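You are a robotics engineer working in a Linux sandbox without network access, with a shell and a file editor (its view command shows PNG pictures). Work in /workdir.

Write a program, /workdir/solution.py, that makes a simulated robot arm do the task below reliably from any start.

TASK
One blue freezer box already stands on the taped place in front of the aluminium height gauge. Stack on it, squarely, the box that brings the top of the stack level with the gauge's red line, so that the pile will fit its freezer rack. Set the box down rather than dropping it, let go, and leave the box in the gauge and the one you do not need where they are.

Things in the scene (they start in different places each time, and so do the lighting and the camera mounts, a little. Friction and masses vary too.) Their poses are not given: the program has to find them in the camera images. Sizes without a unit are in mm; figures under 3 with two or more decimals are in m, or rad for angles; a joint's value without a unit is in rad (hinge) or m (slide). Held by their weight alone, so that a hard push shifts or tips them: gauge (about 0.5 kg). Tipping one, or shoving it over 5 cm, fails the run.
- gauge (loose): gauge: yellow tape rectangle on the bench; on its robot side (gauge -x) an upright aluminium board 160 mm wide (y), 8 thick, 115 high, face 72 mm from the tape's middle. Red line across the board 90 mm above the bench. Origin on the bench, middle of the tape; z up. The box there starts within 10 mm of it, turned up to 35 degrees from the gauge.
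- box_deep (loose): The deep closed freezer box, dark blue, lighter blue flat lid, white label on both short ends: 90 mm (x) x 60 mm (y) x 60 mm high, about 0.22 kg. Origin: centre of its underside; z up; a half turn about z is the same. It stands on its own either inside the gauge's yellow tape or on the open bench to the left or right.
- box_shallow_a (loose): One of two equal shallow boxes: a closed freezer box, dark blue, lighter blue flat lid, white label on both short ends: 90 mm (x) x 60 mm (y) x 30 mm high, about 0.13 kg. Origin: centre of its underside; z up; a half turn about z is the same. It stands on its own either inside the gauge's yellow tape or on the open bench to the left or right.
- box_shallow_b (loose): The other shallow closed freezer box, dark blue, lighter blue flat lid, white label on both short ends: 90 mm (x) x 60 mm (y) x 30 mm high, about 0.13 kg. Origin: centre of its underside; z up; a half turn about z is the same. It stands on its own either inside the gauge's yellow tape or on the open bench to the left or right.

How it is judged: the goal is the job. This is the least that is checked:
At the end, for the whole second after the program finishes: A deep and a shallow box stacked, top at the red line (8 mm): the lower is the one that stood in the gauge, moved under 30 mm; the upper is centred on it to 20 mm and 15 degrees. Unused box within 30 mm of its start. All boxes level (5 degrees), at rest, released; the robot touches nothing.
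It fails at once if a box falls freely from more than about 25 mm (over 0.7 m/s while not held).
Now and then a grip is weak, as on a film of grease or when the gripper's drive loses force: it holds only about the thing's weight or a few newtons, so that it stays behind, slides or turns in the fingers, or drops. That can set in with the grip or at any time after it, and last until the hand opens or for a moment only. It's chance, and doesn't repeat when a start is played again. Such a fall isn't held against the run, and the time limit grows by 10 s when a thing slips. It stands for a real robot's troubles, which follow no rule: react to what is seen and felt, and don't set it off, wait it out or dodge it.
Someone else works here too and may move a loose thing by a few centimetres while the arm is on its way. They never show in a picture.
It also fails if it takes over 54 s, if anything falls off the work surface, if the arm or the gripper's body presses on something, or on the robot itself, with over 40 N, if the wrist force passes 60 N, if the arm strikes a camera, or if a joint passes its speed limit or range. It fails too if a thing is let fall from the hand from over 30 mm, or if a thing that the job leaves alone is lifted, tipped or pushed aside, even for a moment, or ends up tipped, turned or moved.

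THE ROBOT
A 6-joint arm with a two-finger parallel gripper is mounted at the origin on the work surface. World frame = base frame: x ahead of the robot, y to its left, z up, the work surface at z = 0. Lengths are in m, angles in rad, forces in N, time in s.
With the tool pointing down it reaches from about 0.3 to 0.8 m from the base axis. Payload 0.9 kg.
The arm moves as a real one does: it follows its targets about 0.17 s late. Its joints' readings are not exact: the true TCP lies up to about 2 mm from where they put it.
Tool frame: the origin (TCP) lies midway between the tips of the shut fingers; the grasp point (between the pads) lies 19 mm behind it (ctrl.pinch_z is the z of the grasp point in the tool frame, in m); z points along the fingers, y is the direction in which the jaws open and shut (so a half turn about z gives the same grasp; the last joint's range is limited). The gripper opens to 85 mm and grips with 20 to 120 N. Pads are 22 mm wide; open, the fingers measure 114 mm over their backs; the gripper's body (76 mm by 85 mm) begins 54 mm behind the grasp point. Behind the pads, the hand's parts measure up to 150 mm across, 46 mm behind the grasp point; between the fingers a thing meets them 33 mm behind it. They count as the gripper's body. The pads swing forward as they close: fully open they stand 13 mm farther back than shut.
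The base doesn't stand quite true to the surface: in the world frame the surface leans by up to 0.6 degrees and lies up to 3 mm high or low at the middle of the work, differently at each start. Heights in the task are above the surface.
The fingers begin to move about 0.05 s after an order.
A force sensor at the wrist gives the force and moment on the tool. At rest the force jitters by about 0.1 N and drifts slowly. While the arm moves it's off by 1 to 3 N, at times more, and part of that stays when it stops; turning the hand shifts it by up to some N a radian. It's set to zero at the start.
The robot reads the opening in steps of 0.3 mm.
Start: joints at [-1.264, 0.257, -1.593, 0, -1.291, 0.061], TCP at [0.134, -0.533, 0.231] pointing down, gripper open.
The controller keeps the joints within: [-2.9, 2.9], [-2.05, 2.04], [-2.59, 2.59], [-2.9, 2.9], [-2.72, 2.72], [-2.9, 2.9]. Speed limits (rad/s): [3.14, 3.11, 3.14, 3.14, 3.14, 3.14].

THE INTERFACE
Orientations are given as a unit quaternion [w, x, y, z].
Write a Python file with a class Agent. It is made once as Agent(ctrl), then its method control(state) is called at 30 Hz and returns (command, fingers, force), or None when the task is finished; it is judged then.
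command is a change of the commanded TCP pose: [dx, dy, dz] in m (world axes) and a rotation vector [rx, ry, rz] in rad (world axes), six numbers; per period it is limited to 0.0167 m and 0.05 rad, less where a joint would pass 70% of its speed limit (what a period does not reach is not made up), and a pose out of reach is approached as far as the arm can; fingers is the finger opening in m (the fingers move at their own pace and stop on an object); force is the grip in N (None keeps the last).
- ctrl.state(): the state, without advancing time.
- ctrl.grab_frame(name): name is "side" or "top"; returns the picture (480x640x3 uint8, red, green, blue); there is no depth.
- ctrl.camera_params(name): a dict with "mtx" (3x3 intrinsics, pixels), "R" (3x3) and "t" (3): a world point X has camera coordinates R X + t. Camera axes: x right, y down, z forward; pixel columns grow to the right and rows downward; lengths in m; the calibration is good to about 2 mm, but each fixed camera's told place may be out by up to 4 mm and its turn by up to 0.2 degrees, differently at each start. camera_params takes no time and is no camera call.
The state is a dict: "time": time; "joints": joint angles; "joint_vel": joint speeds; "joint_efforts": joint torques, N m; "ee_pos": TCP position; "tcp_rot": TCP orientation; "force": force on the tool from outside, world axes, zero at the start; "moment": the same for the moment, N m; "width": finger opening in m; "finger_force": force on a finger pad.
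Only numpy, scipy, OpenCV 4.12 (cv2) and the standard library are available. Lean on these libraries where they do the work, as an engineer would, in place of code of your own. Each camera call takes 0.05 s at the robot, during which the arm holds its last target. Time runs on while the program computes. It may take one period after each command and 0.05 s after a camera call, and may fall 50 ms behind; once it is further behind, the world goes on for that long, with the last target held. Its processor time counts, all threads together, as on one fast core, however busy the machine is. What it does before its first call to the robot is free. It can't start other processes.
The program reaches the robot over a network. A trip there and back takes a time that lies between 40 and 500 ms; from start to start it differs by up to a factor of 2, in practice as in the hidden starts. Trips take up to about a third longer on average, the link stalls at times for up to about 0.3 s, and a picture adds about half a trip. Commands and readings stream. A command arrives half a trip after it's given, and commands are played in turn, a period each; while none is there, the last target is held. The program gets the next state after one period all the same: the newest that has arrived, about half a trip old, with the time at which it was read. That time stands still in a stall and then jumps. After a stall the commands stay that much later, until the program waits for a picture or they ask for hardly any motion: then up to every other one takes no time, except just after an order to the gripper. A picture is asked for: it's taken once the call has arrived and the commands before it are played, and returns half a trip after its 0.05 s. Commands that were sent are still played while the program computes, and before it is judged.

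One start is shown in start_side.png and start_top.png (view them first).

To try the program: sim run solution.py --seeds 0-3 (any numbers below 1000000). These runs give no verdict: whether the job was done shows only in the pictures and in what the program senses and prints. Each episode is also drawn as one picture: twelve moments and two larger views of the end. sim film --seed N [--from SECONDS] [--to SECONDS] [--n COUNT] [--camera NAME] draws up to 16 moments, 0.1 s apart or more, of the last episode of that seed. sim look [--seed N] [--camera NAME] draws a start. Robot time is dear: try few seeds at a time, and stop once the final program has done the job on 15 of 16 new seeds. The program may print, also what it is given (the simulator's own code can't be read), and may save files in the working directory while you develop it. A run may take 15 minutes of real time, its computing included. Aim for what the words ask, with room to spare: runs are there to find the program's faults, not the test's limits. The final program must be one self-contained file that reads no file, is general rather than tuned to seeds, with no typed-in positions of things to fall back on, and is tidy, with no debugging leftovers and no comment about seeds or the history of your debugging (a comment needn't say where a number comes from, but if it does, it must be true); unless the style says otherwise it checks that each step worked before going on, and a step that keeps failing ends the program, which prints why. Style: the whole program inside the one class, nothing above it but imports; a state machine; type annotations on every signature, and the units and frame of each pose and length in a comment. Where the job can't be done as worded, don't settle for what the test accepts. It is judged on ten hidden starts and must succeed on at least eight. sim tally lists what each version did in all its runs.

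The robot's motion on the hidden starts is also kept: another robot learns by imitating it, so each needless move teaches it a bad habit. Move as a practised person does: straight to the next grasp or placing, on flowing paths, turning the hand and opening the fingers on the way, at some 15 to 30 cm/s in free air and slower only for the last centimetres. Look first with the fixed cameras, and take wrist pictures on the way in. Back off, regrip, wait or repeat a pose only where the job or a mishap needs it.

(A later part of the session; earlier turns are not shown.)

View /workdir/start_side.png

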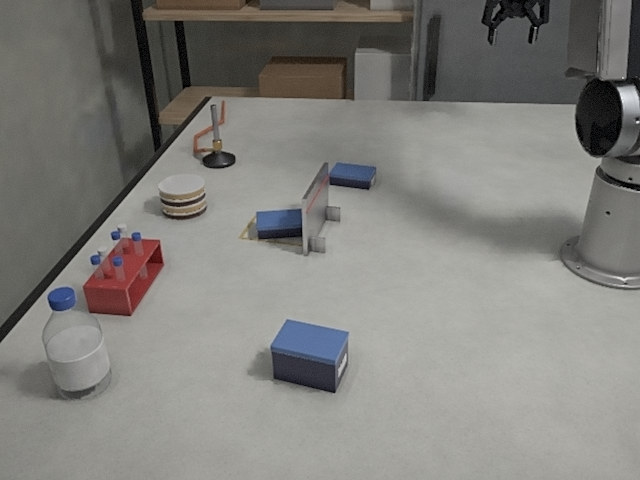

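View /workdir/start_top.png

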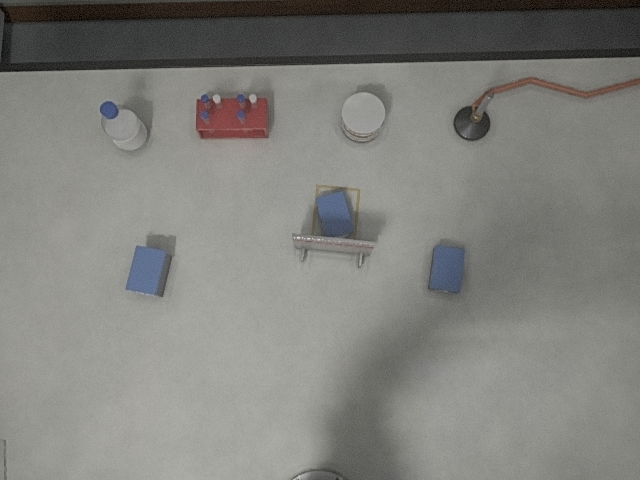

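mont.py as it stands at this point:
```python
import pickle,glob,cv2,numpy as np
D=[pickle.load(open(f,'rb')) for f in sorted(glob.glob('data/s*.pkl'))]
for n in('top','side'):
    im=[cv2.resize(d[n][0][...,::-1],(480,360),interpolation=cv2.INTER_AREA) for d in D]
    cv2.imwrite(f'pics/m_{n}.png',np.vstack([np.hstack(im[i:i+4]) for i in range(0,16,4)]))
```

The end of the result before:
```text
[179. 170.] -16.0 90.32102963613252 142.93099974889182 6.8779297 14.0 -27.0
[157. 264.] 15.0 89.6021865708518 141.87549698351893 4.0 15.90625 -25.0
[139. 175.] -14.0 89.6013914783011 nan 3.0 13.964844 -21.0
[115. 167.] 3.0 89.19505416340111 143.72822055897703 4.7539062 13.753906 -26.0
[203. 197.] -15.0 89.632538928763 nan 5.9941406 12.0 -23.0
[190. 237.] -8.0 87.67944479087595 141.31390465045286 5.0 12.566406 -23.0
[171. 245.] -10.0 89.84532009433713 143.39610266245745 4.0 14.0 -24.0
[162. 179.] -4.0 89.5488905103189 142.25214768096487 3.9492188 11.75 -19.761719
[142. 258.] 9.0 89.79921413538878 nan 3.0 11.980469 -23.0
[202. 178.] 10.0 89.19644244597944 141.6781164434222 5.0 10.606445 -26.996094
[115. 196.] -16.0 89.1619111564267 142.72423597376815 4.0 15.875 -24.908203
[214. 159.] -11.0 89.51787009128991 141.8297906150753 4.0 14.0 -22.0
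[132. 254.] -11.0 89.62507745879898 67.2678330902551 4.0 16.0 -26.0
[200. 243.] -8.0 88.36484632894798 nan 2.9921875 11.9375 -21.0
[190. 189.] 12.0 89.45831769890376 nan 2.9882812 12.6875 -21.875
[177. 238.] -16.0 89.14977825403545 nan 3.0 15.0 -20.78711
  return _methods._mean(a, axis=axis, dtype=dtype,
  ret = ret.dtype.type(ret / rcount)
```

```bash
cd /workdir; cat > solution.py <<'E'
from types import SimpleNamespace
from typing import Any, Callable, Generator, NamedTuple, Optional, Sequence

import cv2
import numpy as np
from scipy.interpolate import BPoly
from scipy.ndimage import map_coordinates
from scipy.optimize import least_squares, minimize
from scipy.spatial.transform import Rotation


class Agent:
    """Stacks the freezer box that brings the pile in the gauge up to the red line.

    A state machine: survey -> reach -> aim -> grip -> carry -> align -> set_down -> release
    -> verify, with recover and clear_view after a mishap. A state is a generator that yields
    once per control period and returns the name of the next state.

    Units are m, rad, N and s unless a comment says otherwise. A pose is [x, y, z, yaw, pitch]
    in the world frame: yaw about world z, then pitch about the thing's own y. Own frames have
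    z up. Their origins: a box, the centre of its underside; the gauge, the middle of the tape;
    the hand, the TCP (with the jaws along y).
    """

    class Solid(NamedTuple):
        """A cuboid."""
        pose: np.ndarray  # world frame, m and rad
        low: np.ndarray   # least corner, own frame, m
        high: np.ndarray  # greatest corner, own frame, m

        def at(self, pose: np.ndarray) -> "Agent.Solid":
            """The same cuboid at another world pose."""
            return self._replace(pose=pose)

        def corners(self) -> np.ndarray:
            """The eight corners, world frame, m."""
            return Agent._to_world(self.pose, np.where(Agent.CUBE, self.high, self.low))

    CUBE = np.array(list(np.ndindex(2, 2, 2)), bool)
    UP = np.array([0.0, 0.0, 1.0, 0.0, 0.0])  # change of pose for a rise of 1 m along world z
    PERIOD = 1 / 30                           # s

    # Boxes: m, box frame.
    LENGTH, WIDTH, SHALLOW, DEEP, LID = 0.090, 0.060, 0.030, 0.060, 0.007
    # Gauge: m, gauge frame. The tape's centre line, and the board's least and greatest corner.
    TAPE = ((-0.045, -0.045, 0), (0.061, -0.045, 0), (0.061, 0.045, 0), (-0.045, 0.045, 0))
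    BOARD = ((-0.080, -0.080, 0.0), (-0.072, 0.080, 0.115))
    FEET = ((-0.110, -0.066, 0.0), (-0.080, 0.066, 0.026))

    # Hand: m.
    REACH = (0.30, 0.80)                        # from the base axis
    OPENINGS = (0.085, 0.076, 0.069)            # between the pads, in order of preference
    GRIP_HEIGHT = {SHALLOW: 0.003, DEEP: 0.022}  # TCP above the underside, box frame
    PICK_HOVER = 0.015                          # TCP above the lid at the last look, world z
    PLACE_HOVER = 0.020                         # gap under the box at the last look, world z
    MARGIN = 0.022                              # room kept from things on the way
    GRIP_FORCE, TOUCH_FORCE, BUMP_FORCE = 50.0, 3.5, 12.0  # N

    # Motion of the TCP.
    FAST, NEAR, TOUCH = 0.28, 0.10, 0.014  # m/s
    ACCELERATION = 0.7                     # m/s^2
    TURN_RATE = 1.0                        # rad/s

    SQUARE = (0.009, np.radians(6))  # worst offset (m) and turn (rad) accepted in the stack
    TRIES = 4

    # ------------------------------------------------------------------ state machine

    def __init__(self, ctrl: Any) -> None:
        cv2.setNumThreads(1)
        cv2.cvtColor(np.zeros((1, 1, 3), np.uint8), cv2.COLOR_RGB2LAB)  # builds OpenCV's tables
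        self.ctrl = ctrl
        self.state: dict = {}
        self.target: Optional[np.ndarray] = None  # commanded hand pose, world frame
        self.fingers = self.OPENINGS[0]           # commanded opening, m
        self.camera_shift = {"top": np.zeros(3), "side": np.zeros(3)}  # world frame, m
        self.gauge: list[Agent.Solid] = []        # its board and its feet
        self.lower: Optional[Agent.Solid] = None  # the box that stands in the gauge
        self.box: Optional[Agent.Solid] = None    # the box to put on it
        self.spare: Optional[Agent.Solid] = None  # the box that is not needed
        self.in_hand = np.zeros(5)                # pose of the held box, hand frame
        self.goal = np.zeros(5)                   # where the held box is to stand, world frame
        self.setbacks: dict[str, int] = {}
        self.steps = self._run()

    def control(self, state: dict) -> Optional[tuple[np.ndarray, float, float]]:
        """Advances the state machine by one period."""
        self.state = state
        if self.target is None:
            self.target = self._hand_pose()
        before = self.target.copy()
        try:
            next(self.steps)
        except StopIteration:
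            return None
        turn = Rotation.from_matrix(self._axes(self.target) @ self._axes(before).T)
        return np.r_[(self.target - before)[:3], turn.as_rotvec()], self.fingers, self.GRIP_FORCE

    def _run(self) -> Generator[None, None, None]:
        states = {"survey": self._survey, "reach": self._reach, "aim": self._aim,
                  "grip": self._grip, "carry": self._carry, "align": self._align,
                  "set_down": self._set_down, "release": self._release, "verify": self._verify,
                  "recover": self._recover, "clear_view": self._clear_view}
        name = "survey"
        while name not in ("done", "failed"):
            name = yield from states[name]()
        print(f"{name} at {self.state['time']:.1f} s")

    def _retry(self, why: str, name: str) -> str:
        """Reports a setback and goes on to the named state, unless it keeps happening."""
        self.setbacks[why] = self.setbacks.get(why, 0) + 1
        if self.setbacks[why] >= self.TRIES:
            return self._give_up(f"{why}, {self.TRIES} times")
        print(f"{self.state['time']:.1f} s: {why}")
        return name

    @staticmethod
    def _give_up(why: str) -> str:
        print(f"giving up: {why}")
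        return "failed"

    # ------------------------------------------------------------------ states

    def _survey(self) -> Generator[None, None, str]:
        """Finds the gauge and the boxes, and chooses the box that completes the pile."""
        top, side = self._look("top"), self._look("side")
        yield
        lids = self._find_lids(top)
        gauge = self._find_gauge(top, lids) if len(lids) == 3 else None
        if gauge is None:
            return self._retry("cannot see the gauge and three boxes", "survey")
        self.gauge = [self.Solid(gauge, *np.array(part)) for part in (self.BOARD, self.FEET)]
        sightings = [self._measure_box(top, side, lid) for lid in lids]
        if sorted(seen[0].high[2] for seen in sightings) != [self.SHALLOW, self.SHALLOW, self.DEEP]:
            return self._retry("cannot tell the deep box from the shallow ones", "survey")
        boxes = self._reconcile([top, side], sightings)
        self.lower, *loose = sorted(boxes, key=lambda box: self._offset(box.pose, gauge)[0])
        self.box, self.spare = sorted(loose, key=lambda box: (
            box.high[2] == self.lower.high[2], self._offset(box.pose, self.target)[0]))
        return "reach"

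    def _reach(self) -> Generator[None, None, str]:
        """Brings the open hand just above the box."""
        hover = self._grasp_pose()
        hover[2] = self.box.pose[2] + self.box.high[2] + self.PICK_HOVER
        path = self._plan(hover, holding=False)
        if path is None:
            return self._give_up("no clear way to the box")
        if not (yield from self._follow(path, self.FAST, self._force_guard(self.BUMP_FORCE))):
            return self._retry("bumped into something on the way to the box", "recover")
        return "aim"

    def _aim(self) -> Generator[None, None, str]:
        """Checks that the box is still there, and lowers the fingers around it."""
        seen = self._find_box([self._look("side")])
        if seen is None:
            return self._retry("the box is not under the hand", "clear_view")
        shift, turn = self._offset(seen.pose, self.box.pose)
        if shift > 0.004 or turn > np.radians(5):
            self.box = seen
        if shift > 0.008 or turn > np.radians(10):
            return self._retry("the box has been moved", "reach")
        grasp = self._grasp_pose()
        room = [width for width in self.OPENINGS if self._clearance(
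            grasp[None], self._skin(self._hand(np.zeros(5), width)), self._scenery()).min() > 0.002]
        if not room:
            return self._give_up("no room for the fingers beside the box")
        self.fingers = room[0]
        if not (yield from self._follow(self._descent(grasp), self.NEAR,
                                        self._force_guard(self.BUMP_FORCE))):
            return self._retry("the fingers met something on the way down", "recover")
        return "grip"

    def _grip(self) -> Generator[None, None, str]:
        """Closes the fingers and checks that they stop on the box's width."""
        self.fingers = 0.0
        yield from self._wait(lambda: self.state["finger_force"] > 0.4 * self.GRIP_FORCE
                              or self._lost(), 1.2)
        if abs(self.state["width"] - self.WIDTH) > 0.005:
            return self._retry("the fingers did not close on the box", "recover")
        self.in_hand = -self.GRIP_HEIGHT[self.box.high[2]] * self.UP
        self.goal = self._stack_pose()
        return "carry"

    def _carry(self) -> Generator[None, None, str]:
        """Lifts the box and takes it, clear of the board, to just above its goal."""
        path = self._plan(self._placing_pose() + self.PLACE_HOVER * self.UP, holding=True)
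        if path is None:
            return self._give_up("no clear way for the box")
        bumped = self._force_guard(self.BUMP_FORCE)
        if (yield from self._follow(path, self.FAST, lambda: self._lost() or bumped())):
            return "align"
        if self._lost():
            return self._retry("the box slipped out of the fingers", "recover")
        yield from self._rise(0.03)
        return self._retry("the box bumped into something", "carry")

    def _align(self) -> Generator[None, None, str]:
        """Checks how the box sits in the fingers, and that the lower box is still in place."""
        yield from self._wait(lambda: self._lag() < 0.003 or self._lost(), 0.6)
        side = self._look("side")
        if self._lost():
            return self._retry("the box slipped out of the fingers", "recover")
        self._update_in_hand(side)
        if self.goal is self.box.pose:
            return "set_down"
        if abs(self.in_hand[4]) > np.radians(18):
            self.goal = self.box.pose
            return self._retry("the box has turned in the fingers and needs a new grip", "carry")
        if self._update_lower(side) > 0.008:
            return self._retry("the box in the gauge has been moved", "carry")
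        return "set_down"

    def _set_down(self) -> Generator[None, None, str]:
        """Lowers the box until the wrist feels it land."""
        place = self._placing_pose()
        hanging = self.state["force"][2]

        def stop() -> bool:
            return self.state["force"][2] - hanging > self.TOUCH_FORCE or self._lost()

        path = np.vstack([self._descent(place + 0.005 * self.UP)[:-1],
                          np.linspace(place + 0.005 * self.UP, place - 0.009 * self.UP, 30)])
        speed = np.where(path[:, 2] > place[2] + 0.005, self.NEAR, self.TOUCH)
        yield from self._follow(path, speed, stop)
        yield from self._wait(stop, 0.4)
        if self._lost():
            return self._retry("the box slipped out of the fingers", "recover")
        if not stop():
            return self._retry("did not feel the box land", "align")
        return "release"

    def _release(self) -> Generator[None, None, str]:
        """Takes the pressure off, lets go and lifts the hand clear."""
        self.target[2] = max(self.target[2], self.state["ee_pos"][2])
        self.fingers = self.OPENINGS[0]
        self.box = self.box.at(self.goal)
        if not (yield from self._wait(lambda: self.state["width"] > self.WIDTH + 0.008, 1.5)):
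            return self._retry("the fingers did not open", "release")
        yield from self._rise(self.goal[2] + self.box.high[2] + 0.04 - self.target[2])
        return "verify"

    def _verify(self) -> Generator[None, None, str]:
        """Looks where the box has come to rest."""
        seen = self._find_box([self._look("side")])
        yield
        if seen is None:
            return self._retry("cannot make out the box from the side", "clear_view")
        return self._judge(seen)

    def _recover(self) -> Generator[None, None, str]:
        """Opens the empty hand and raises it above the box."""
        self.fingers = self.OPENINGS[0]
        beside_pile = self._offset(self.target, self.lower.pose)[0] < self.LENGTH
        floor = self._stack_pose()[2] if beside_pile else self.lower.pose[2]  # world z, m
        self.box = self.box.at(np.r_[self.target[:2], self.box.pose[2], self.target[3], 0.0])
        yield from self._rise(max(floor + self.box.high[2] + self.PICK_HOVER - self.target[2], 0.0))
        yield from self._wait(lambda: self.state["width"] > self.OPENINGS[1], 1.0)
        return "verify"

    def _clear_view(self) -> Generator[None, None, str]:
        """Swings the arm out from under the top camera and looks for the box with both cameras."""
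        bearing = np.arctan2(self.box.pose[1], self.box.pose[0]) - 0.7  # about world z, rad
        aside = np.array([0.45 * np.cos(bearing), 0.45 * np.sin(bearing), 0.20, bearing, 0.0])
        path = self._plan(aside, holding=False)
        if path is None:
            return self._give_up("no clear way out of the cameras' view")
        if not (yield from self._follow(path, self.FAST, self._force_guard(self.BUMP_FORCE))):
            return self._give_up("bumped into something while clearing the view")
        views = [self._look("top"), self._look("side")]
        for lid in self._find_lids(views[0]):
            if min(self._offset(lid, box.pose)[0] for box in (self.lower, self.spare)) > self.WIDTH:
                self.box = self.box.at(lid)
        seen = self._find_box(views)
        if seen is None:
            return self._retry("cannot find the box standing level with its lid up", "clear_view")
        return self._judge(seen)

    def _judge(self, seen: Solid) -> str:
        """The state that follows from where the released box was seen."""
        self.box = seen
        shift, turn = self._offset(seen.pose, self.lower.pose)
        if seen.pose[2] < self._stack_pose()[2] - 0.01:
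            return "reach"
        print(f"stacked: {1000 * shift:.1f} mm off centre, turned {np.degrees(turn):.1f} degrees")
        if shift > self.SQUARE[0] or turn > self.SQUARE[1]:
            return self._retry("the stack is not square", "reach")
        return "done"

    # ------------------------------------------------------------------ senses

    def _hand_pose(self) -> np.ndarray:
        """The measured hand pose, world frame."""
        ahead = Rotation.from_quat(np.roll(self.state["tcp_rot"], -1)).as_matrix()[:, 0]
        return np.r_[self.state["ee_pos"], np.arctan2(ahead[1], ahead[0]), -np.arcsin(ahead[2])]

    def _lag(self) -> float:
        """How far the TCP is from its target, m."""
        return float(np.linalg.norm(self.state["ee_pos"] - self.target[:3]))

    def _lost(self) -> bool:
        """Whether the fingers have closed further than the box would let them."""
        return self.state["width"] < self.WIDTH - 0.007

    def _force_guard(self, limit: float) -> Callable[[], bool]:
        """A test of whether the wrist force has changed from now by more than limit, N."""
        start = np.array(self.state["force"])
        return lambda: np.linalg.norm(self.state["force"] - start) > limit

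    # ------------------------------------------------------------------ motion

    def _wait(self, ready: Callable[[], bool], limit: float) -> Generator[None, None, bool]:
        """Holds still until ready(), for at most limit, s; tells whether it came true."""
        end = self.state["time"] + limit
        while not ready() and self.state["time"] < end:
            yield
        return ready()

    def _follow(self, path: np.ndarray, speed: float | np.ndarray,
                stop: Callable[[], bool]) -> Generator[None, None, bool]:
        """Moves along world hand poses at up to speed, m/s; False if stop() cut that short."""
        steps = np.diff(path, axis=0) * np.r_[1, 1, 1, [self.FAST / self.TURN_RATE] * 2]
        lengths = np.linalg.norm(steps, axis=1) + 1e-9  # m, with turning counted as travel
        along = np.r_[0, np.cumsum(lengths)]
        bend = np.linalg.norm(np.diff(steps / lengths[:, None], axis=0), axis=1) / lengths[1:]
        squared = np.minimum(np.square(speed), np.r_[0, self.ACCELERATION / (bend + 1e-9), 0])
        ramp = 2 * self.ACCELERATION * along
        squared = np.minimum(np.minimum.accumulate(squared - ramp) + ramp,
                             np.minimum.accumulate((squared + ramp)[::-1])[::-1] - ramp)
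        pace = np.sqrt(np.maximum(squared, 1e-12))
        times = np.r_[0, np.cumsum(2 * lengths / (pace[1:] + pace[:-1]))]
        now, rate = 0.0, 1.0
        while now < times[-1]:
            if rate < 1 or stop():
                rate -= 4 * self.ACCELERATION * self.PERIOD / np.interp(now, times, pace)
                if rate <= 0:
                    break
            now += rate * self.PERIOD
            self.target = np.array([np.interp(now, times, column) for column in path.T])
            yield
        return rate == 1

    def _rise(self, height: float) -> Generator[None, None, None]:
        """Moves the hand up by height, m along world z."""
        path = np.linspace(self.target, self.target + height * self.UP, 40)
        yield from self._follow(path, self.FAST, lambda: False)

    @staticmethod
    def _curve(controls: Sequence[np.ndarray], count: int) -> np.ndarray:
        """Poses along the Bezier curve with these control poses, world frame."""
        return BPoly(np.array(controls)[:, None], [0, 1])(np.linspace(0, 1, count))

    def _descent(self, end: np.ndarray) -> np.ndarray:
        """A short path that lines up with the world pose end and comes straight down on it."""
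        above = end + 0.7 * (self.target[2] - end[2]) * self.UP
        return self._curve([self.target, above, (above + end) / 2, end], 40)

    def _plan(self, end: np.ndarray, holding: bool) -> Optional[np.ndarray]:
        """The flattest arc to the world pose end that keeps the hand and its load clear."""
        start = self.target
        parts = self._hand(np.zeros(5), self.WIDTH if holding else self.OPENINGS[0])[:3]
        skin = self._skin(parts + [self.box.at(self.in_hand)] * holding)
        things = self._scenery() + [self.box] * (not holding)
        at_ends = self._clearance(np.array([start, end]), skin, things)
        span = end - start
        hop = min(0.04, 0.3 * np.linalg.norm(span[:2]))  # least rise of the control poses, m
        middle = (start + end)[:2] / 2
        outward = np.r_[middle / np.linalg.norm(middle), 0, 0, 0]
        inner = min(self.REACH[0] + 0.08, np.hypot(*start[:2]) - 0.01, np.hypot(*end[:2]) - 0.01)
        detours = [(up, out) for up in (0, 0.02, 0.05, 0.09, 0.14, 0.20)
                   for out in (0, 0.03, 0.06, 0.10, 0.14)]  # m, upward and away from the base
        for up, out in sorted(detours, key=lambda detour: 2 * detour[0] + detour[1]):
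            level = max(start[2], end[2]) + up  # world z, m
            if holding or start[2] < end[2] + 0.05:
                leave = start + max(level - start[2], hop) * self.UP
            else:
                leave = start + 0.25 * span * (1 - self.UP)
            halfway = start + 0.5 * span + out * outward
            arrive = end - 0.1 * span * [1, 1, 0, 0, 0] + 0.4 * out * outward + (hop + up) * self.UP
            halfway[2] = (leave[2] + arrive[2]) / 2
            controls = [start, leave, halfway, arrive, end]
            path = self._curve(controls, 40)
            radius = np.hypot(path[:, 0], path[:, 1])
            if radius.min() < inner or radius.max() > self.REACH[1]:
                continue
            # Near either end the margin tapers to the room that there is at that end.
            from_ends = np.linalg.norm(path[:, None, :3] - [start[:3], end[:3]], axis=2)
            taper = 0.8 * at_ends + 0.1 * np.maximum(from_ends[..., None] - 0.03, 0)
            needed = np.minimum(taper.min(axis=1), self.MARGIN)
            if (self._clearance(path, skin, things) >= needed).all():
                return self._curve(controls, 150)
        return None

    # ------------------------------------------------------------------ geometry

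    @staticmethod
    def _axes(pose: np.ndarray) -> np.ndarray:
        """The rotation matrix of a pose, or of each of several."""
        return Rotation.from_euler("ZY", pose[..., 3:]).as_matrix()

    @classmethod
    def _to_world(cls, pose: np.ndarray, points: np.ndarray) -> np.ndarray:
        """World points, m, for points in the frame of a pose, or of each of several."""
        return points @ np.swapaxes(cls._axes(pose), -1, -2) + pose[..., None, :3]

    @staticmethod
    def _half_turn(angle: float) -> float:
        """The angle, rad, less whole half turns."""
        return (angle + np.pi / 2) % np.pi - np.pi / 2

    @classmethod
    def _offset(cls, pose: np.ndarray, other: np.ndarray) -> tuple[float, float]:
        """Horizontal distance, m, and turn, rad, between two world poses."""
        return np.hypot(*(pose - other)[:2]), abs(cls._half_turn(pose[3] - other[3]))

    def _make_box(self, pose: np.ndarray, height: float) -> Solid:
        """A box of this height, m, at a world pose."""
        half = np.array([self.LENGTH, self.WIDTH]) / 2
        return self.Solid(pose, np.r_[-half, 0], np.r_[half, height])

    def _hand(self, pose: np.ndarray, width: float) -> list[Solid]:
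        """The fingers, their linkage and the gripper's body at a world pose and opening, m."""
        pad, back = width / 2, width / 2 + 0.015  # hand frame, m
        parts = [((-0.012, pad, 0.004), (0.012, back, 0.050)),
                 ((-0.012, -back, 0.004), (0.012, -pad, 0.050)),
                 ((-0.020, -0.075, 0.050), (0.020, 0.075, 0.110)),
                 ((-0.040, -0.043, 0.073), (0.040, 0.043, 0.250))]
        return [self.Solid(pose, *np.array(part)) for part in parts]

    def _held(self, hand: np.ndarray, in_hand: np.ndarray) -> Solid:
        """The held box, from the hand's world pose and the box's pose in the hand frame."""
        place = self._to_world(hand, in_hand[None, :3])[0]
        return self.box.at(np.r_[place, hand[3:] + in_hand[3:]])

    def _scenery(self) -> list[Solid]:
        """The things that must stay where they are."""
        return [*self.gauge, self.lower, self.spare]

    def _stack_pose(self) -> np.ndarray:
        """The world pose of a box set squarely on the lower one."""
        return self.lower.pose + self.lower.high[2] * self.UP

    def _grasp_pose(self) -> np.ndarray:
        """The world hand pose that grips the box across its middle, with the wrist least wound."""
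        pose = self.box.pose + self.GRIP_HEIGHT[self.box.high[2]] * self.UP
        bearing = np.arctan2(pose[1], pose[0])
        pose[3] = bearing + self._half_turn(pose[3] - bearing)
        return pose

    def _placing_pose(self) -> np.ndarray:
        """The world hand pose that puts the held box level on its goal."""
        yaw = self.target[3] + self._half_turn(self.goal[3] - self.target[3])
        pose = np.r_[self.goal[:3], yaw, -self.in_hand[4]]
        pose[:3] -= self._axes(pose) @ self.in_hand[:3]
        return pose

    def _skin(self, solids: Sequence[Solid]) -> np.ndarray:
        """Points along the cuboids' edges, m, in the frame that their poses are given in."""
        first, second = np.nonzero(np.triu((self.CUBE[:, None] != self.CUBE).sum(axis=2) == 1))
        corners = np.array([solid.corners() for solid in solids])
        between = np.linspace(corners[:, first], corners[:, second], 5)[1:-1]
        return np.vstack([corners.reshape(-1, 3), between.reshape(-1, 3)])

    def _clearance(self, path: np.ndarray, skin: np.ndarray, things: Sequence[Solid]) -> np.ndarray:
        """Distance, m, from the skin (hand frame) to each thing, for each world hand pose."""
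        points = self._to_world(path, skin)
        gaps = []
        for thing in things:
            local = (points - thing.pose[:3]) @ self._axes(thing.pose)
            outside = local - np.clip(local, thing.low, thing.high)
            gaps.append(np.sqrt(np.einsum("ijk,ijk->ij", outside, outside).min(axis=1)))
        return np.transpose(gaps)

    # ------------------------------------------------------------------ vision

    def _look(self, name: str) -> SimpleNamespace:
        """Takes a picture: its lightness, its blueness against the bench, and its projection."""
        lab = cv2.cvtColor(self.ctrl.grab_frame(name), cv2.COLOR_RGB2LAB)
        self.state = self.ctrl.state()
        camera = self.ctrl.camera_params(name)
        shift = camera["t"] - camera["R"] @ self.camera_shift[name]  # camera frame, m
        bench = np.float32(np.median(lab[len(lab) // 3::8, ::8, 2]))
        return SimpleNamespace(name=name, light=lab[..., 0].astype(np.float32),
                               blue=bench - lab[..., 2].astype(np.float32),
                               matrix=camera["mtx"] @ np.c_[camera["R"], shift])

    @staticmethod
    def _project(view: SimpleNamespace, points: np.ndarray) -> np.ndarray:
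        """Pixels [column, row] of world points, m."""
        scaled = points @ view.matrix[:, :3].T + view.matrix[:, 3]
        return scaled[..., :2] / scaled[..., 2:]

    @staticmethod
    def _sample(image: np.ndarray, pixels: np.ndarray) -> np.ndarray:
        """The image's values at pixels [column, row]."""
        return map_coordinates(image, [pixels[..., 1], pixels[..., 0]], order=1)

    def _cover(self, view: SimpleNamespace, solids: Sequence[Solid], grow: int) -> np.ndarray:
        """A mask of the cuboids' silhouettes, grown by some pixels."""
        mask = np.zeros(view.blue.shape, np.uint8)
        for solid in solids:
            pixels = np.rint(self._project(view, solid.corners())).astype(np.int32)
            cv2.fillConvexPoly(mask, cv2.convexHull(pixels), 1)
        return cv2.dilate(mask, None, iterations=grow)

    def _find_lids(self, top: SimpleNamespace) -> list[np.ndarray]:
        """Rough world poses of the box-sized blue patches within reach."""
        height = (self.SHALLOW + self.DEEP) / 2  # world z, m
        to_plane = np.linalg.inv(np.c_[top.matrix[:, :2], top.matrix[:, 2:] @ [height, 1]])
        mask = (cv2.blur(top.blue, (3, 3)) > 9).astype(np.uint8)
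        lids = []
        for contour in cv2.findContours(mask, cv2.RETR_EXTERNAL, cv2.CHAIN_APPROX_SIMPLE)[0]:
            flat = cv2.perspectiveTransform(contour.astype(np.float32), to_plane)
            centre, (first, second), degrees = cv2.minAreaRect(flat)
            size = first * second / (self.LENGTH * self.WIDTH)
            if 0.6 < size < 1.8 and np.hypot(*centre) < self.REACH[1]:
                yaw = self._half_turn(np.radians(degrees + 90 * (first < second)))
                lids.append(np.r_[centre, 0, yaw, 0])
        return lids

    def _find_gauge(self, top: SimpleNamespace, lids: Sequence[np.ndarray]) -> Optional[np.ndarray]:
        """The gauge's world pose, from the yellow tape around one of the lids (world poses)."""
        tape = np.linspace(self.TAPE[:-1], self.TAPE[1:], 12).reshape(-1, 3)
        yellow = cv2.GaussianBlur(np.clip(-top.blue, 0, 12), (0, 0), 1.0)

        def yellowness(poses: np.ndarray) -> np.ndarray:
            return self._sample(yellow, self._project(top, self._to_world(poses, tape))).mean(-1)

        grid = np.mgrid[-0.02:0.02:7j, -0.02:0.02:7j, 0:1, -0.8:0.8:15j, 0:1].reshape(5, -1).T
        poses = np.vstack([lid + grid for lid in lids])
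        rough = poses[np.argmax(yellowness(poses))]
        basis = np.diag([0.004, 0.004, 0, 0.06, 0])[[0, 1, 3]]
        fit = minimize(lambda step: -yellowness(rough + step @ basis), np.zeros(3),
                       method="Nelder-Mead",
                       options={"initial_simplex": np.eye(4, 3), "xatol": 0.05, "fatol": 0.05})
        return rough + fit.x @ basis if -fit.fun > 2.5 else None

    def _measure_box(self, top: SimpleNamespace, side: SimpleNamespace,
                     lid: np.ndarray) -> tuple[Solid, Solid]:
        """The box near the world pose lid as each camera sees it, at the height that suits both."""
        evidence = self._evidence(side, self.gauge)
        boxes = [self._fit_standing([top], self._make_box(lid, height), [])[0]
                 for height in (self.SHALLOW, self.DEEP)]
        box = max(boxes, key=lambda box: cv2.sumElems(evidence * self._cover(side, [box], 0))[0])
        rough, _ = self._search([side], box, self.gauge, 0.024, [0.0])
        return box, self._fit_standing([side], rough, self.gauge)[0]

    def _reconcile(self, views: Sequence[SimpleNamespace],
                   sightings: Sequence[tuple[Solid, Solid]]) -> list[Solid]:
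        """Adjusts the cameras' places and the boxes' positions until both views agree."""
        lift = np.array([[0, 0, seen[0].high[2]] for seen in sightings])  # to the lids, world, m
        places = np.array([[box.pose[:3] for box in seen] for seen in sightings])
        pixels = [self._project(view, places[:, k] + lift) for k, view in enumerate(views)]

        def errors(unknowns: np.ndarray) -> np.ndarray:
            shifts, boxes = np.split(unknowns.reshape(-1, 3), [len(views)])
            misses = [self._project(view, boxes + lift - shift) - seen
                      for view, shift, seen in zip(views, shifts, pixels)]
            return np.r_[np.ravel(misses) / 0.4, shifts.ravel() / 0.003, boxes[:, 2] / 0.003]

        fit = least_squares(errors, np.r_[np.zeros(3 * len(views)), places[:, 0].ravel()],
                            loss="soft_l1", x_scale=0.003, ftol=1e-4)
        shifts, boxes = np.split(fit.x.reshape(-1, 3), [len(views)])
        self.camera_shift = {view.name: shift for view, shift in zip(views, shifts)}
        return [seen[0].at(np.r_[place, seen[0].pose[3:]]) for seen, place in zip(sightings, boxes)]

    def _evidence(self, view: SimpleNamespace, others: Sequence[Solid]) -> np.ndarray:
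        """Per pixel: 1 if blue like a box, -1 if not, 0 where another thing explains it."""
        return np.clip((view.blue - 4.5) / 2, -1, 1) * (1 - self._cover(view, others, 1))

    def _search(self, views: Sequence[SimpleNamespace], box: Solid, others: Sequence[Solid],
                radius: float, turns: Sequence[float]) -> tuple[Solid, float]:
        """The box shifted by up to radius, m, and by one of the turns, rad, to cover most blue."""
        shifts = np.mgrid[-radius:radius:0.003, -radius:radius:0.003, 0:1].reshape(3, -1).T
        scores = np.zeros((len(turns), len(shifts))) - 500 * np.linalg.norm(shifts, axis=1)
        for view in views:
            centre = box.corners().mean(axis=0)
            pixels = self._project(view, centre + shifts)
            middle = self._project(view, centre)
            half = int(1.3 * np.abs(self._project(view, box.corners()) - middle).max()) + 2
            size = 2 * (np.abs(pixels - middle).max(axis=0).astype(int) + half + 1) + 1
            patch = cv2.getRectSubPix(self._evidence(view, others), size.tolist(), middle.tolist())
            for row, turn in zip(scores, turns):
                outline = self._project(view, box.at(box.pose + [0, 0, 0, turn, 0]).corners())
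                template = np.zeros((2 * half + 1, 2 * half + 1), np.float32)
                hull = cv2.convexHull(np.rint(outline - middle + half).astype(np.int32))
                cv2.fillConvexPoly(template, hull, 1)
                match = cv2.matchTemplate(patch, template, cv2.TM_CCORR)
                row += self._sample(match, pixels - middle + size // 2 - half)
        turn, shift = np.unravel_index(np.argmax(scores), scores.shape)
        return box.at(box.pose + np.r_[shifts[shift], turns[turn], 0]), scores.max()

    def _edges(self, view: SimpleNamespace, image: np.ndarray, solid: Solid,
               hidden: np.ndarray) -> tuple[np.ndarray, np.ndarray, np.ndarray]:
        """Where the image falls most steeply across the unhidden part of a cuboid's outline.

        Returns outline points (own frame, m), their outward normals in the picture, and how far
        out the edge lies from each, pixels (NaN where there is none).
        """
        pixels = self._project(view, solid.corners())
        order = cv2.convexHull(pixels.astype(np.float32), returnPoints=False).ravel()
        corners = np.where(self.CUBE, solid.high, solid.low)
        points, normals = [], []
        for first, second in zip(order, np.roll(order, -1)):
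            run = pixels[second] - pixels[first]
            length = np.hypot(*run)
            shares = np.arange(2.5, length - 2, 1.5)[:, None] / length
            points.append(corners[first] + shares * (corners[second] - corners[first]))
            normals.append(np.ones_like(shares) * [run[1], -run[0]] / length)
        points, normals = np.vstack(points), np.vstack(normals)
        pixels = self._project(view, self._to_world(solid.pose, points))
        shown = self._sample(hidden, pixels) == 0
        points, normals, pixels = points[shown], normals[shown], pixels[shown]
        across = np.arange(-4, 4.1, 0.5)
        profile = self._sample(image, pixels[:, None] + across[:, None] * normals[:, None])
        fall = profile[:, :-4] - profile[:, 4:]
        steepest = fall.max(axis=1, keepdims=True)
        weights = np.maximum(fall - 0.6 * steepest, 1e-9)
        distances = weights @ across[2:-2] / weights.sum(axis=1)
        return points, normals, np.where(steepest[:, 0] > 3, distances, np.nan)

    def _fit(self, views: Sequence[SimpleNamespace], model: Callable[[np.ndarray], Solid],
             others: Sequence[Solid]) -> tuple[np.ndarray, float]:
        """Fits a box's outline to the pictures; others are the things that may hide it.

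        The model makes the box from two shifts, m, and a turn, rad. Returns these three and the
        share of the unhidden outline that lies on an edge.
        """
        layers = []
        for view in views:
            hidden = self._cover(view, others, 3)
            layers.append((view, view.blue, hidden, True))
            if view.name == "side":
                layers.append((view, 0.5 * view.blue - 0.3 * view.light, hidden, False))
        unit = np.array([0.001, 0.001, 0.02])
        values = np.zeros(3)
        for _ in range(4):
            box = model(values)
            poses = np.array([box.pose] + [model(values + step).pose for step in np.diag(unit)])
            lid = box._replace(low=np.r_[box.low[:2], box.high[2] - self.LID])
            slopes, misses = [], []
            for view, image, hidden, lid_only in layers:
                points, normals, distances = self._edges(view, image, lid if lid_only else box, hidden)
                pixels = self._project(view, self._to_world(poses, points))
                slopes.append(np.einsum("kij,ij->ik", pixels[1:] - pixels[0], normals))
                misses.append(distances)
            slopes, misses = np.vstack(slopes), np.concatenate(misses)
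            found = np.isfinite(misses)
            if found.sum() < 20:
                return values, 0.0
            slopes = np.vstack([slopes[found], 0.1 * np.eye(3)])
            misses = np.r_[misses[found], -0.1 * values / unit]
            fit = least_squares(lambda step: slopes @ step - misses, np.zeros(3),
                                lambda step: slopes.copy(), loss="cauchy", f_scale=0.7, ftol=1e-3)
            values = values + fit.x * unit
        return values, np.sum(np.abs(fit.fun[:-3]) < 1.2) / len(found)

    def _fit_standing(self, views: Sequence[SimpleNamespace], box: Solid,
                      others: Sequence[Solid]) -> tuple[Solid, float]:
        """Refines a level box's world x, y and yaw; also returns the share of outline found."""
        def model(values: np.ndarray) -> "Agent.Solid":
            return box.at(box.pose + [values[0], values[1], 0, values[2], 0])

        values, support = self._fit(views, model, others)
        return model(values), support

    def _find_box(self, views: Sequence[SimpleNamespace]) -> Optional[Solid]:
        """The box to be stacked, near where it was last known, on the bench or on the pile."""
        others = self._scenery() + self._hand(self._hand_pose(), self.state["width"])
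        pile = self._stack_pose()[2]  # this and the levels: world z, m
        levels = [self.box.pose[2] if self.box.pose[2] < pile - 0.01 else self.lower.pose[2]]
        if self._offset(self.box.pose, self.lower.pose)[0] < self.LENGTH:
            levels.insert(0, pile)
        for level in levels:
            guess = self.box.at(self.box.pose + (level - self.box.pose[2]) * self.UP)
            rough, _ = self._search(views, guess, others, 0.075, np.radians(np.arange(-84, 90, 12)))
            hiding = [thing for thing in others if level != pile or thing is not self.lower]
            box, support = self._fit_standing(views, rough, hiding)
            apart = self._offset(box.pose, self.lower.pose)[0]
            if support > 0.7 and (apart < self.LENGTH / 2) == (level == pile):
                return box
        return None

    def _update_in_hand(self, side: SimpleNamespace) -> None:
        """Notes it if the box has slid along the pads or turned between them."""
        hand = self._hand_pose()
        others = self.gauge + self._hand(hand, self.state["width"])

        def slipped(values: np.ndarray) -> np.ndarray:
            return self.in_hand + [values[0], 0, values[1], 0, values[2]]

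        values, support = self._fit([side], lambda values: self._held(hand, slipped(values)), others)
        if support > 0.7 and (np.hypot(*values[:2]) > 0.004 or abs(values[2]) > np.radians(3)):
            pass

    def _update_lower(self, side: SimpleNamespace) -> float:
        """Follows the lower box if it has been moved; returns by how far, m."""
        return 0.0
E
cat > off.py <<'E'
import pickle,glob,time,numpy as np,sys
from solution import Agent
np.set_printoptions(precision=1,suppress=True,linewidth=200)
S=np.array([1e3,1e3,1e3,57.3,57.3])
class C:
    def __init__(s,d): s.d=d
    def grab_frame(s,n): return s.d[n][0]
    def camera_params(s,n): return s.d[n][1]
    def state(s): return dict(time=0,ee_pos=np.array([.134,-.533,.231]),tcp_rot=np.array([0,.788,-.615,0]),force=np.zeros(3),width=.085)
class A(Agent):
    def _fit(s,*a):
        r=super()._fit(*a); s.sup.append(round(r[1],2).item() if r[1] else 0); return r
    def _reconcile(s,v,si):
        print('  side-top',*[((b.pose-a.pose)*S)[[0,1,3]] for a,b in si]); return super()._reconcile(v,si)
if __name__=='__main__':
  for f in sorted(glob.glob('data/s*.pkl')):
    c=C(pickle.load(open(f,'rb'))); a=A(c); a.sup=[]; t=time.time(); a.control(c.state()); a.control(c.state()); t=time.time()-t
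    print(f'{t:.2f}',a.gauge[0].pose*S,*[(b.pose*S).round(1).tolist()[:4]+[float(b.high[2])] for b in (a.lower,a.box,a.spare)],a.camera_shift['top']*1e3,a.camera_shift['side']*1e3)
    v=a._look('side');t=time.time();b=a._find_box([v]);print('  find',round(time.time()-t,3),b and (b.pose-a.box.pose)*S,a.sup)
    a.target=a._grasp_pose();a.in_hand=-a.GRIP_HEIGHT[a.box.high[2]]*a.UP;a.goal=a._stack_pose();t=time.time()
    p=a._plan(a._placing_pose()+.02*a.UP,True);print('  plan',round(time.time()-t,3),*(p[::29,:3]*1e3).round())
E
OMP_NUM_THREADS=1 python3 off.py
```

```text
  side-top [-5.4 -5.3  0.2] [-5.5  8.9  1.7] [-6.7  0.6  2.8]
0.08 [570.2 -26.8   0.  -16.8   0. ] [569.3, -23.9, 0.2, -15.0, 0.03] [521.9, 340.8, 3.1, -10.1, 0.06] [555.7, -342.6, -3.0, -9.6, 0.03] [-2.5 -0.6 -1.4] [2.5 0.6 1.1]
  find 0.015 [ 0.1 -0.1  0.   0.3  0. ] [0.9, 1.0, 0.98, 1.0, 1.0, 0.97, 1.0, 1.0, 1.0, 0.95]
  plan 0.006 [522. 341.  25.] [542. 310.  56.] [575. 234.  78.] [597. 139.  91.] [595.  47.  92.] [573. -18.  76.]
  side-top [ 2.2 -3.8  1.1] [ 2.8 -3.4  0.8] [ 2.1 -2.5  0.5]
0.07 [549.9  61.2   0.   15.3   0. ] [548.1, 58.9, -0.1, 11.8, 0.06] [494.6, -282.5, 0.2, 1.1, 0.03] [519.1, 282.2, 0.7, -1.3, 0.03] [ 1.1 -0.5  0.1] [-1.1  0.5 -0.9]
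  find 0.016 [-0.2 -0.   0.   0.5  0. ] [1.0, 1.0, 0.99, 1.0, 1.0, 0.93, 0.7, 0.9, 0.94, 0.99]
  plan 0.006 [ 495. -283.    3.] [ 515. -253.   53.] [ 551. -181.   84.] [574. -91. 101.] [573.  -5. 103.] [552.  54.  87.]
  side-top [0.8 3.1 0.1] [-0.3 10.3  0.4] [ 0.6 17.   0.7]
0.06 [532.9 -23.6   0.  -13.8   0. ] [533.4, -21.3, -1.1, 3.6, 0.03] [496.0, 321.8, 1.8, -26.9, 0.06] [513.8, -296.9, -3.4, -10.2, 0.03] [ 0.7  0.7 -0.6] [-0.7 -0.7  3.8]
  find 0.027 [ 0.  -0.1  0.   0.   0. ] [0.9, 1.0, 0.92, 1.0, 0.99, 0.87, 1.0, 1.0, 0.82, 0.95]
  plan 0.006 [496. 322.  24.] [515. 293.  55.] [546. 222.  77.] [565. 132.  90.] [560.  46.  91.] [537. -16.  75.]
  side-top [-1.6  3.2 -1.9] [-1.1  2.8  1.3] [-0.3  4.  -0.3]
0.06 [510.2 -33.9   0.    3.4   0. ] [504.5, -33.9, -0.2, 13.8, 0.03] [506.6, -304.9, 0.1, -6.9, 0.06] [541.2, 281.1, -0.9, 0.7, 0.03] [-0.4  0.8  0.3] [ 0.4 -0.8  0.7]
  find 0.017 [-0.1 -0.   0.   1.2  0. ] [0.99, 1.0, 0.99, 1.0, 1.0, 0.92, 1.0, 1.0, 0.86, 0.93]
  plan 0.002 [ 507. -305.   22.] [ 511. -280.   55.] [ 517. -221.   77.] [ 519. -149.   91.] [515. -83.  92.] [506. -38.  76.]
  side-top [5.5 3.4 3.2] [2.  3.  0.9] [1.9 4.  1.2]
0.06 [593.1   0.1   0.  -14.9   0. ] [594.3, -0.9, -0.5, -24.3, 0.06] [507.0, -290.0, -0.0, -0.9, 0.03] [555.6, 311.7, -0.5, -3.9, 0.03] [ 1.4  0.4 -0.1] [-1.4 -0.4  1.2]
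  find 0.017 [ 1.5 -0.3  0.   3.1  0. ] [1.0, 1.0, 1.0, 1.0, 1.0, 0.94, 0.85, 1.0, 0.98, 1.0]
  plan 0.002 [ 507. -290.    3.] [ 515. -262.   53.] [ 535. -197.   84.] [ 559. -119.  100.] [580. -49. 103.] [593.  -4.  87.]
  side-top [ 0.3 -2.6  0.4] [ 2.3 11.  -0.6] [-1.5  3.1  1.6]
giving up: no clear way to the box
failed at 0.0 s
0.06 [580.4  37.1   0.   -7.8   0. ] [576.0, 35.9, -0.2, -7.6, 0.03] [465.9, 343.3, 2.5, -20.6, 0.06] [507.2, -275.8, -3.4, 9.4, 0.03] [ 0.4 -0.3 -1.1] [-0.4  0.3  1.9]
  find 0.027 [ 0.  -0.1  0.   0.4  0. ] [0.97, 1.0, 0.95, 1.0, 1.0, 0.88, 1.0, 1.0, 0.9, 0.94]
  plan 0.009 [466. 343.  25.] [497. 321.  56.] [554. 263.  78.] [595. 185.  91.] [603. 104.  92.] [580.  42.  76.]
  side-top [4.4 3.7 1.9] [ 3.1 -2.7  1.3] [ 4.3 -3.5 -0.1]
0.06 [562.9  46.7   0.   -8.9   0. ] [561.7, 49.6, 0.8, 0.6, 0.03] [489.0, -316.3, -2.1, 0.1, 0.06] [547.8, 305.6, 1.4, -6.2, 0.03] [ 1.9 -0.6 -0.3] [-1.9  0.6 -0. ]
  find 0.017 [0.3 0.3 0.  1.6 0. ] [1.0, 1.0, 1.0, 0.98, 0.98, 1.0, 1.0, 1.0, 0.94, 1.0]
  plan 0.002 [ 489. -316.   20.] [ 501. -282.   54.] [ 524. -201.   78.] [ 546. -103.   92.] [560. -14.  93.] [562.  45.  77.]
  side-top [-0.5 -4.6 -0.4] [ 2.1 -3.4  0.1] [ 0.8 -4.1  0.1]
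0.06 [554.7 -20.1   0.   -3.7   0. ] [558.7, -19.0, 0.3, 7.9, 0.03] [534.7, 283.0, 0.5, -8.9, 0.06] [460.8, -278.8, 0.2, 9.9, 0.03] [ 0.2 -0.3  0.5] [-0.2  0.3 -1.6]
  find 0.027 [ 0.3 -0.1  0.   0.2  0. ] [1.0, 1.0, 1.0, 1.0, 1.0, 1.0, 0.98, 0.94, 1.0, 0.99]
  plan 0.002 [535. 283.  22.] [542. 255.  55.] [554. 188.  78.] [563. 108.  91.] [565.  34.  92.] [560. -15.  76.]
  side-top [-1.7 -7.7  2. ] [-2.2 -3.7  0.4] [-2.3 -4.  -0.1]
0.06 [535.3  56.9   0.    9.5   0. ] [536.5, 55.6, 0.1, -2.4, 0.03] [471.9, 306.3, 0.2, 6.0, 0.06] [479.6, -333.2, 1.2, -7.3, 0.03] [-1.1 -0.8 -0.1] [ 1.1  0.8 -1.4]
  find 0.013 [-0.  -0.1  0.   0.4  0. ] [1.0, 1.0, 0.96, 1.0, 1.0, 1.0, 1.0, 0.97, 0.97, 1.0]
  plan 0.002 [472. 306.  22.] [483. 284.  55.] [504. 230.  78.] [524. 163.  91.] [535. 101.  92.] [537.  59.  76.]
  side-top [-3.9 11.2  1. ] [-0.9 18.1  0.2] [-3.9 18.5 -1. ]
0.06 [593.7 -23.7   0.   10.    0. ] [593.0, -17.8, -2.0, 21.8, 0.06] [465.4, -283.1, -0.8, 7.8, 0.03] [466.8, 307.9, -0.3, -12.7, 0.03] [-1.   1.9  0. ] [ 1.  -1.9  5.7]
  find 0.016 [ 0.6 -0.4  0.   0.7  0. ] [1.0, 1.0, 0.75, 1.0, 1.0, 0.95, 0.83, 0.99, 0.79, 0.96]
  plan 0.009 [ 465. -283.    2.] [ 499. -264.   52.] [ 560. -213.   83.] [ 606. -145.   99.] [618. -75. 101.] [597. -23.  85.]
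  side-top [7.  1.8 0.2] [8.4 0.5 0. ] [ 8.7  3.2 -0.5]
0.06 [508.9  -0.7   0.  -16.1   0. ] [510.1, 5.7, -0.2, 0.3, 0.03] [532.5, -324.4, 0.2, -26.9, 0.06] [563.1, 318.4, -0.9, 8.6, 0.03] [3.8 0.8 1. ] [-3.8 -0.8 -0.1]
  find 0.017 [ 0.2 -0.2  0.   0.   0. ] [1.0, 1.0, 0.97, 0.99, 1.0, 0.98, 1.0, 1.0, 1.0, 0.98]
  plan 0.002 [ 533. -324.   22.] [ 530. -293.   55.] [ 525. -218.   77.] [ 519. -129.   91.] [514. -50.  92.] [510.   2.  76.]
  side-top [-0.2 11.7  2.4] [-2.   1.6  0.9] [-2.2  8.6  2.1]
0.06 [597.4 -37.2   0.  -11.8   0. ] [595.8, -39.7, -1.3, 11.3, 0.03] [508.0, 341.1, 1.7, -2.3, 0.06] [523.6, -292.8, -2.0, -4.9, 0.03] [-0.4  0.5 -0.7] [ 0.4 -0.5  2.9]
  find 0.012 [-0.1 -0.   0.   0.9  0. ] [1.0, 1.0, 0.96, 0.99, 1.0, 0.92, 0.99, 0.98, 0.98, 0.92]
  plan 0.006 [508. 341.  24.] [532. 309.  55.] [575. 229.  77.] [607. 129.  90.] [614.  33.  91.] [599. -34.  75.]
  side-top [ 5.3 -8.5  0. ] [ 2.6 -3.  -0.8] [1.  1.3 0.6]
0.06 [528.3  55.1   0.  -11.8   0. ] [524.4, 52.7, 0.4, -21.4, 0.06] [473.4, -324.2, 2.4, 0.9, 0.03] [560.0, 335.5, -1.9, -1.6, 0.03] [ 1.1 -0.4  0. ] [-1.1  0.4 -0.7]
  find 0.017 [ 1.6 -0.7  0.   0.4  0. ] [1.0, 1.0, 0.98, 0.63, 0.94, 0.97, 1.0, 1.0, 0.8, 0.92]
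  plan 0.002 [ 473. -324.    5.] [ 478. -288.   54.] [ 490. -203.   85.] [ 504. -101.  101.] [516. -10. 104.] [524.  48.  87.]
  side-top [-3.2  0.5  1.9] [-3.8 -2.6  0.2] [-5.2 -1.2 -0.4]
0.06 [591.2  44.2   0.   -8.4   0. ] [583.2, 48.0, 0.2, -21.1, 0.06] [470.1, -313.7, -0.4, -2.4, 0.03] [561.0, 344.4, 0.8, 8.8, 0.03] [-1.8 -0.8 -1.1] [1.8 0.8 0.5]
  find 0.018 [ 0.4 -0.   0.   1.8  0. ] [1.0, 1.0, 0.94, 1.0, 1.0, 0.86, 0.84, 1.0, 0.99, 0.94]
  plan 0.004 [ 470. -314.    3.] [ 490. -281.   53.] [ 530. -203.   85.] [ 565. -107.  101.] [584. -18. 103.] [584.  43.  87.]
  side-top [ 4.1 -6.2 -0.1] [ 4.5 -1.7 -1.2] [ 3.6 -4.1 -0.2]
0.07 [583.  -13.    0.   12.1   0. ] [583.9, -12.5, 0.5, 0.0, 0.03] [509.9, 318.1, -0.5, 18.6, 0.06] [531.1, -290.5, 0.9, -12.5, 0.03] [ 1.8 -0.4  0.3] [-1.8  0.4 -1.3]
  find 0.014 [ 0.2 -0.   0.  -1.3  0. ] [1.0, 1.0, 0.97, 0.82, 1.0, 0.93, 0.91, 0.98, 0.93, 0.91]
  plan 0.002 [510. 318.  22.] [517. 286.  55.] [534. 212.  78.] [554. 123.  91.] [572.  43.  93.] [583.  -9.  77.]
  side-top [-3.2 12.  -1.1] [-1.7  1.   0.4] [-3.3  5.6  1.4]
0.07 [569.2  39.9   0.  -15.4   0. ] [566.5, 36.9, -0.4, 9.0, 0.03] [508.4, 344.9, 1.5, -20.1, 0.06] [518.5, -275.0, -2.6, 11.0, 0.03] [-0.9  0.3 -0.9] [ 0.9 -0.3  2.5]
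  find 0.03 [ 0.2 -0.1  0.   0.3  0. ] [1.0, 1.0, 0.88, 1.0, 1.0, 0.94, 0.96, 0.99, 0.97, 0.97]
  plan 0.006 [508. 345.  23.] [529. 320.  55.] [564. 259.  77.] [589. 179.  90.] [589. 100.  92.] [570.  42.  76.]
```

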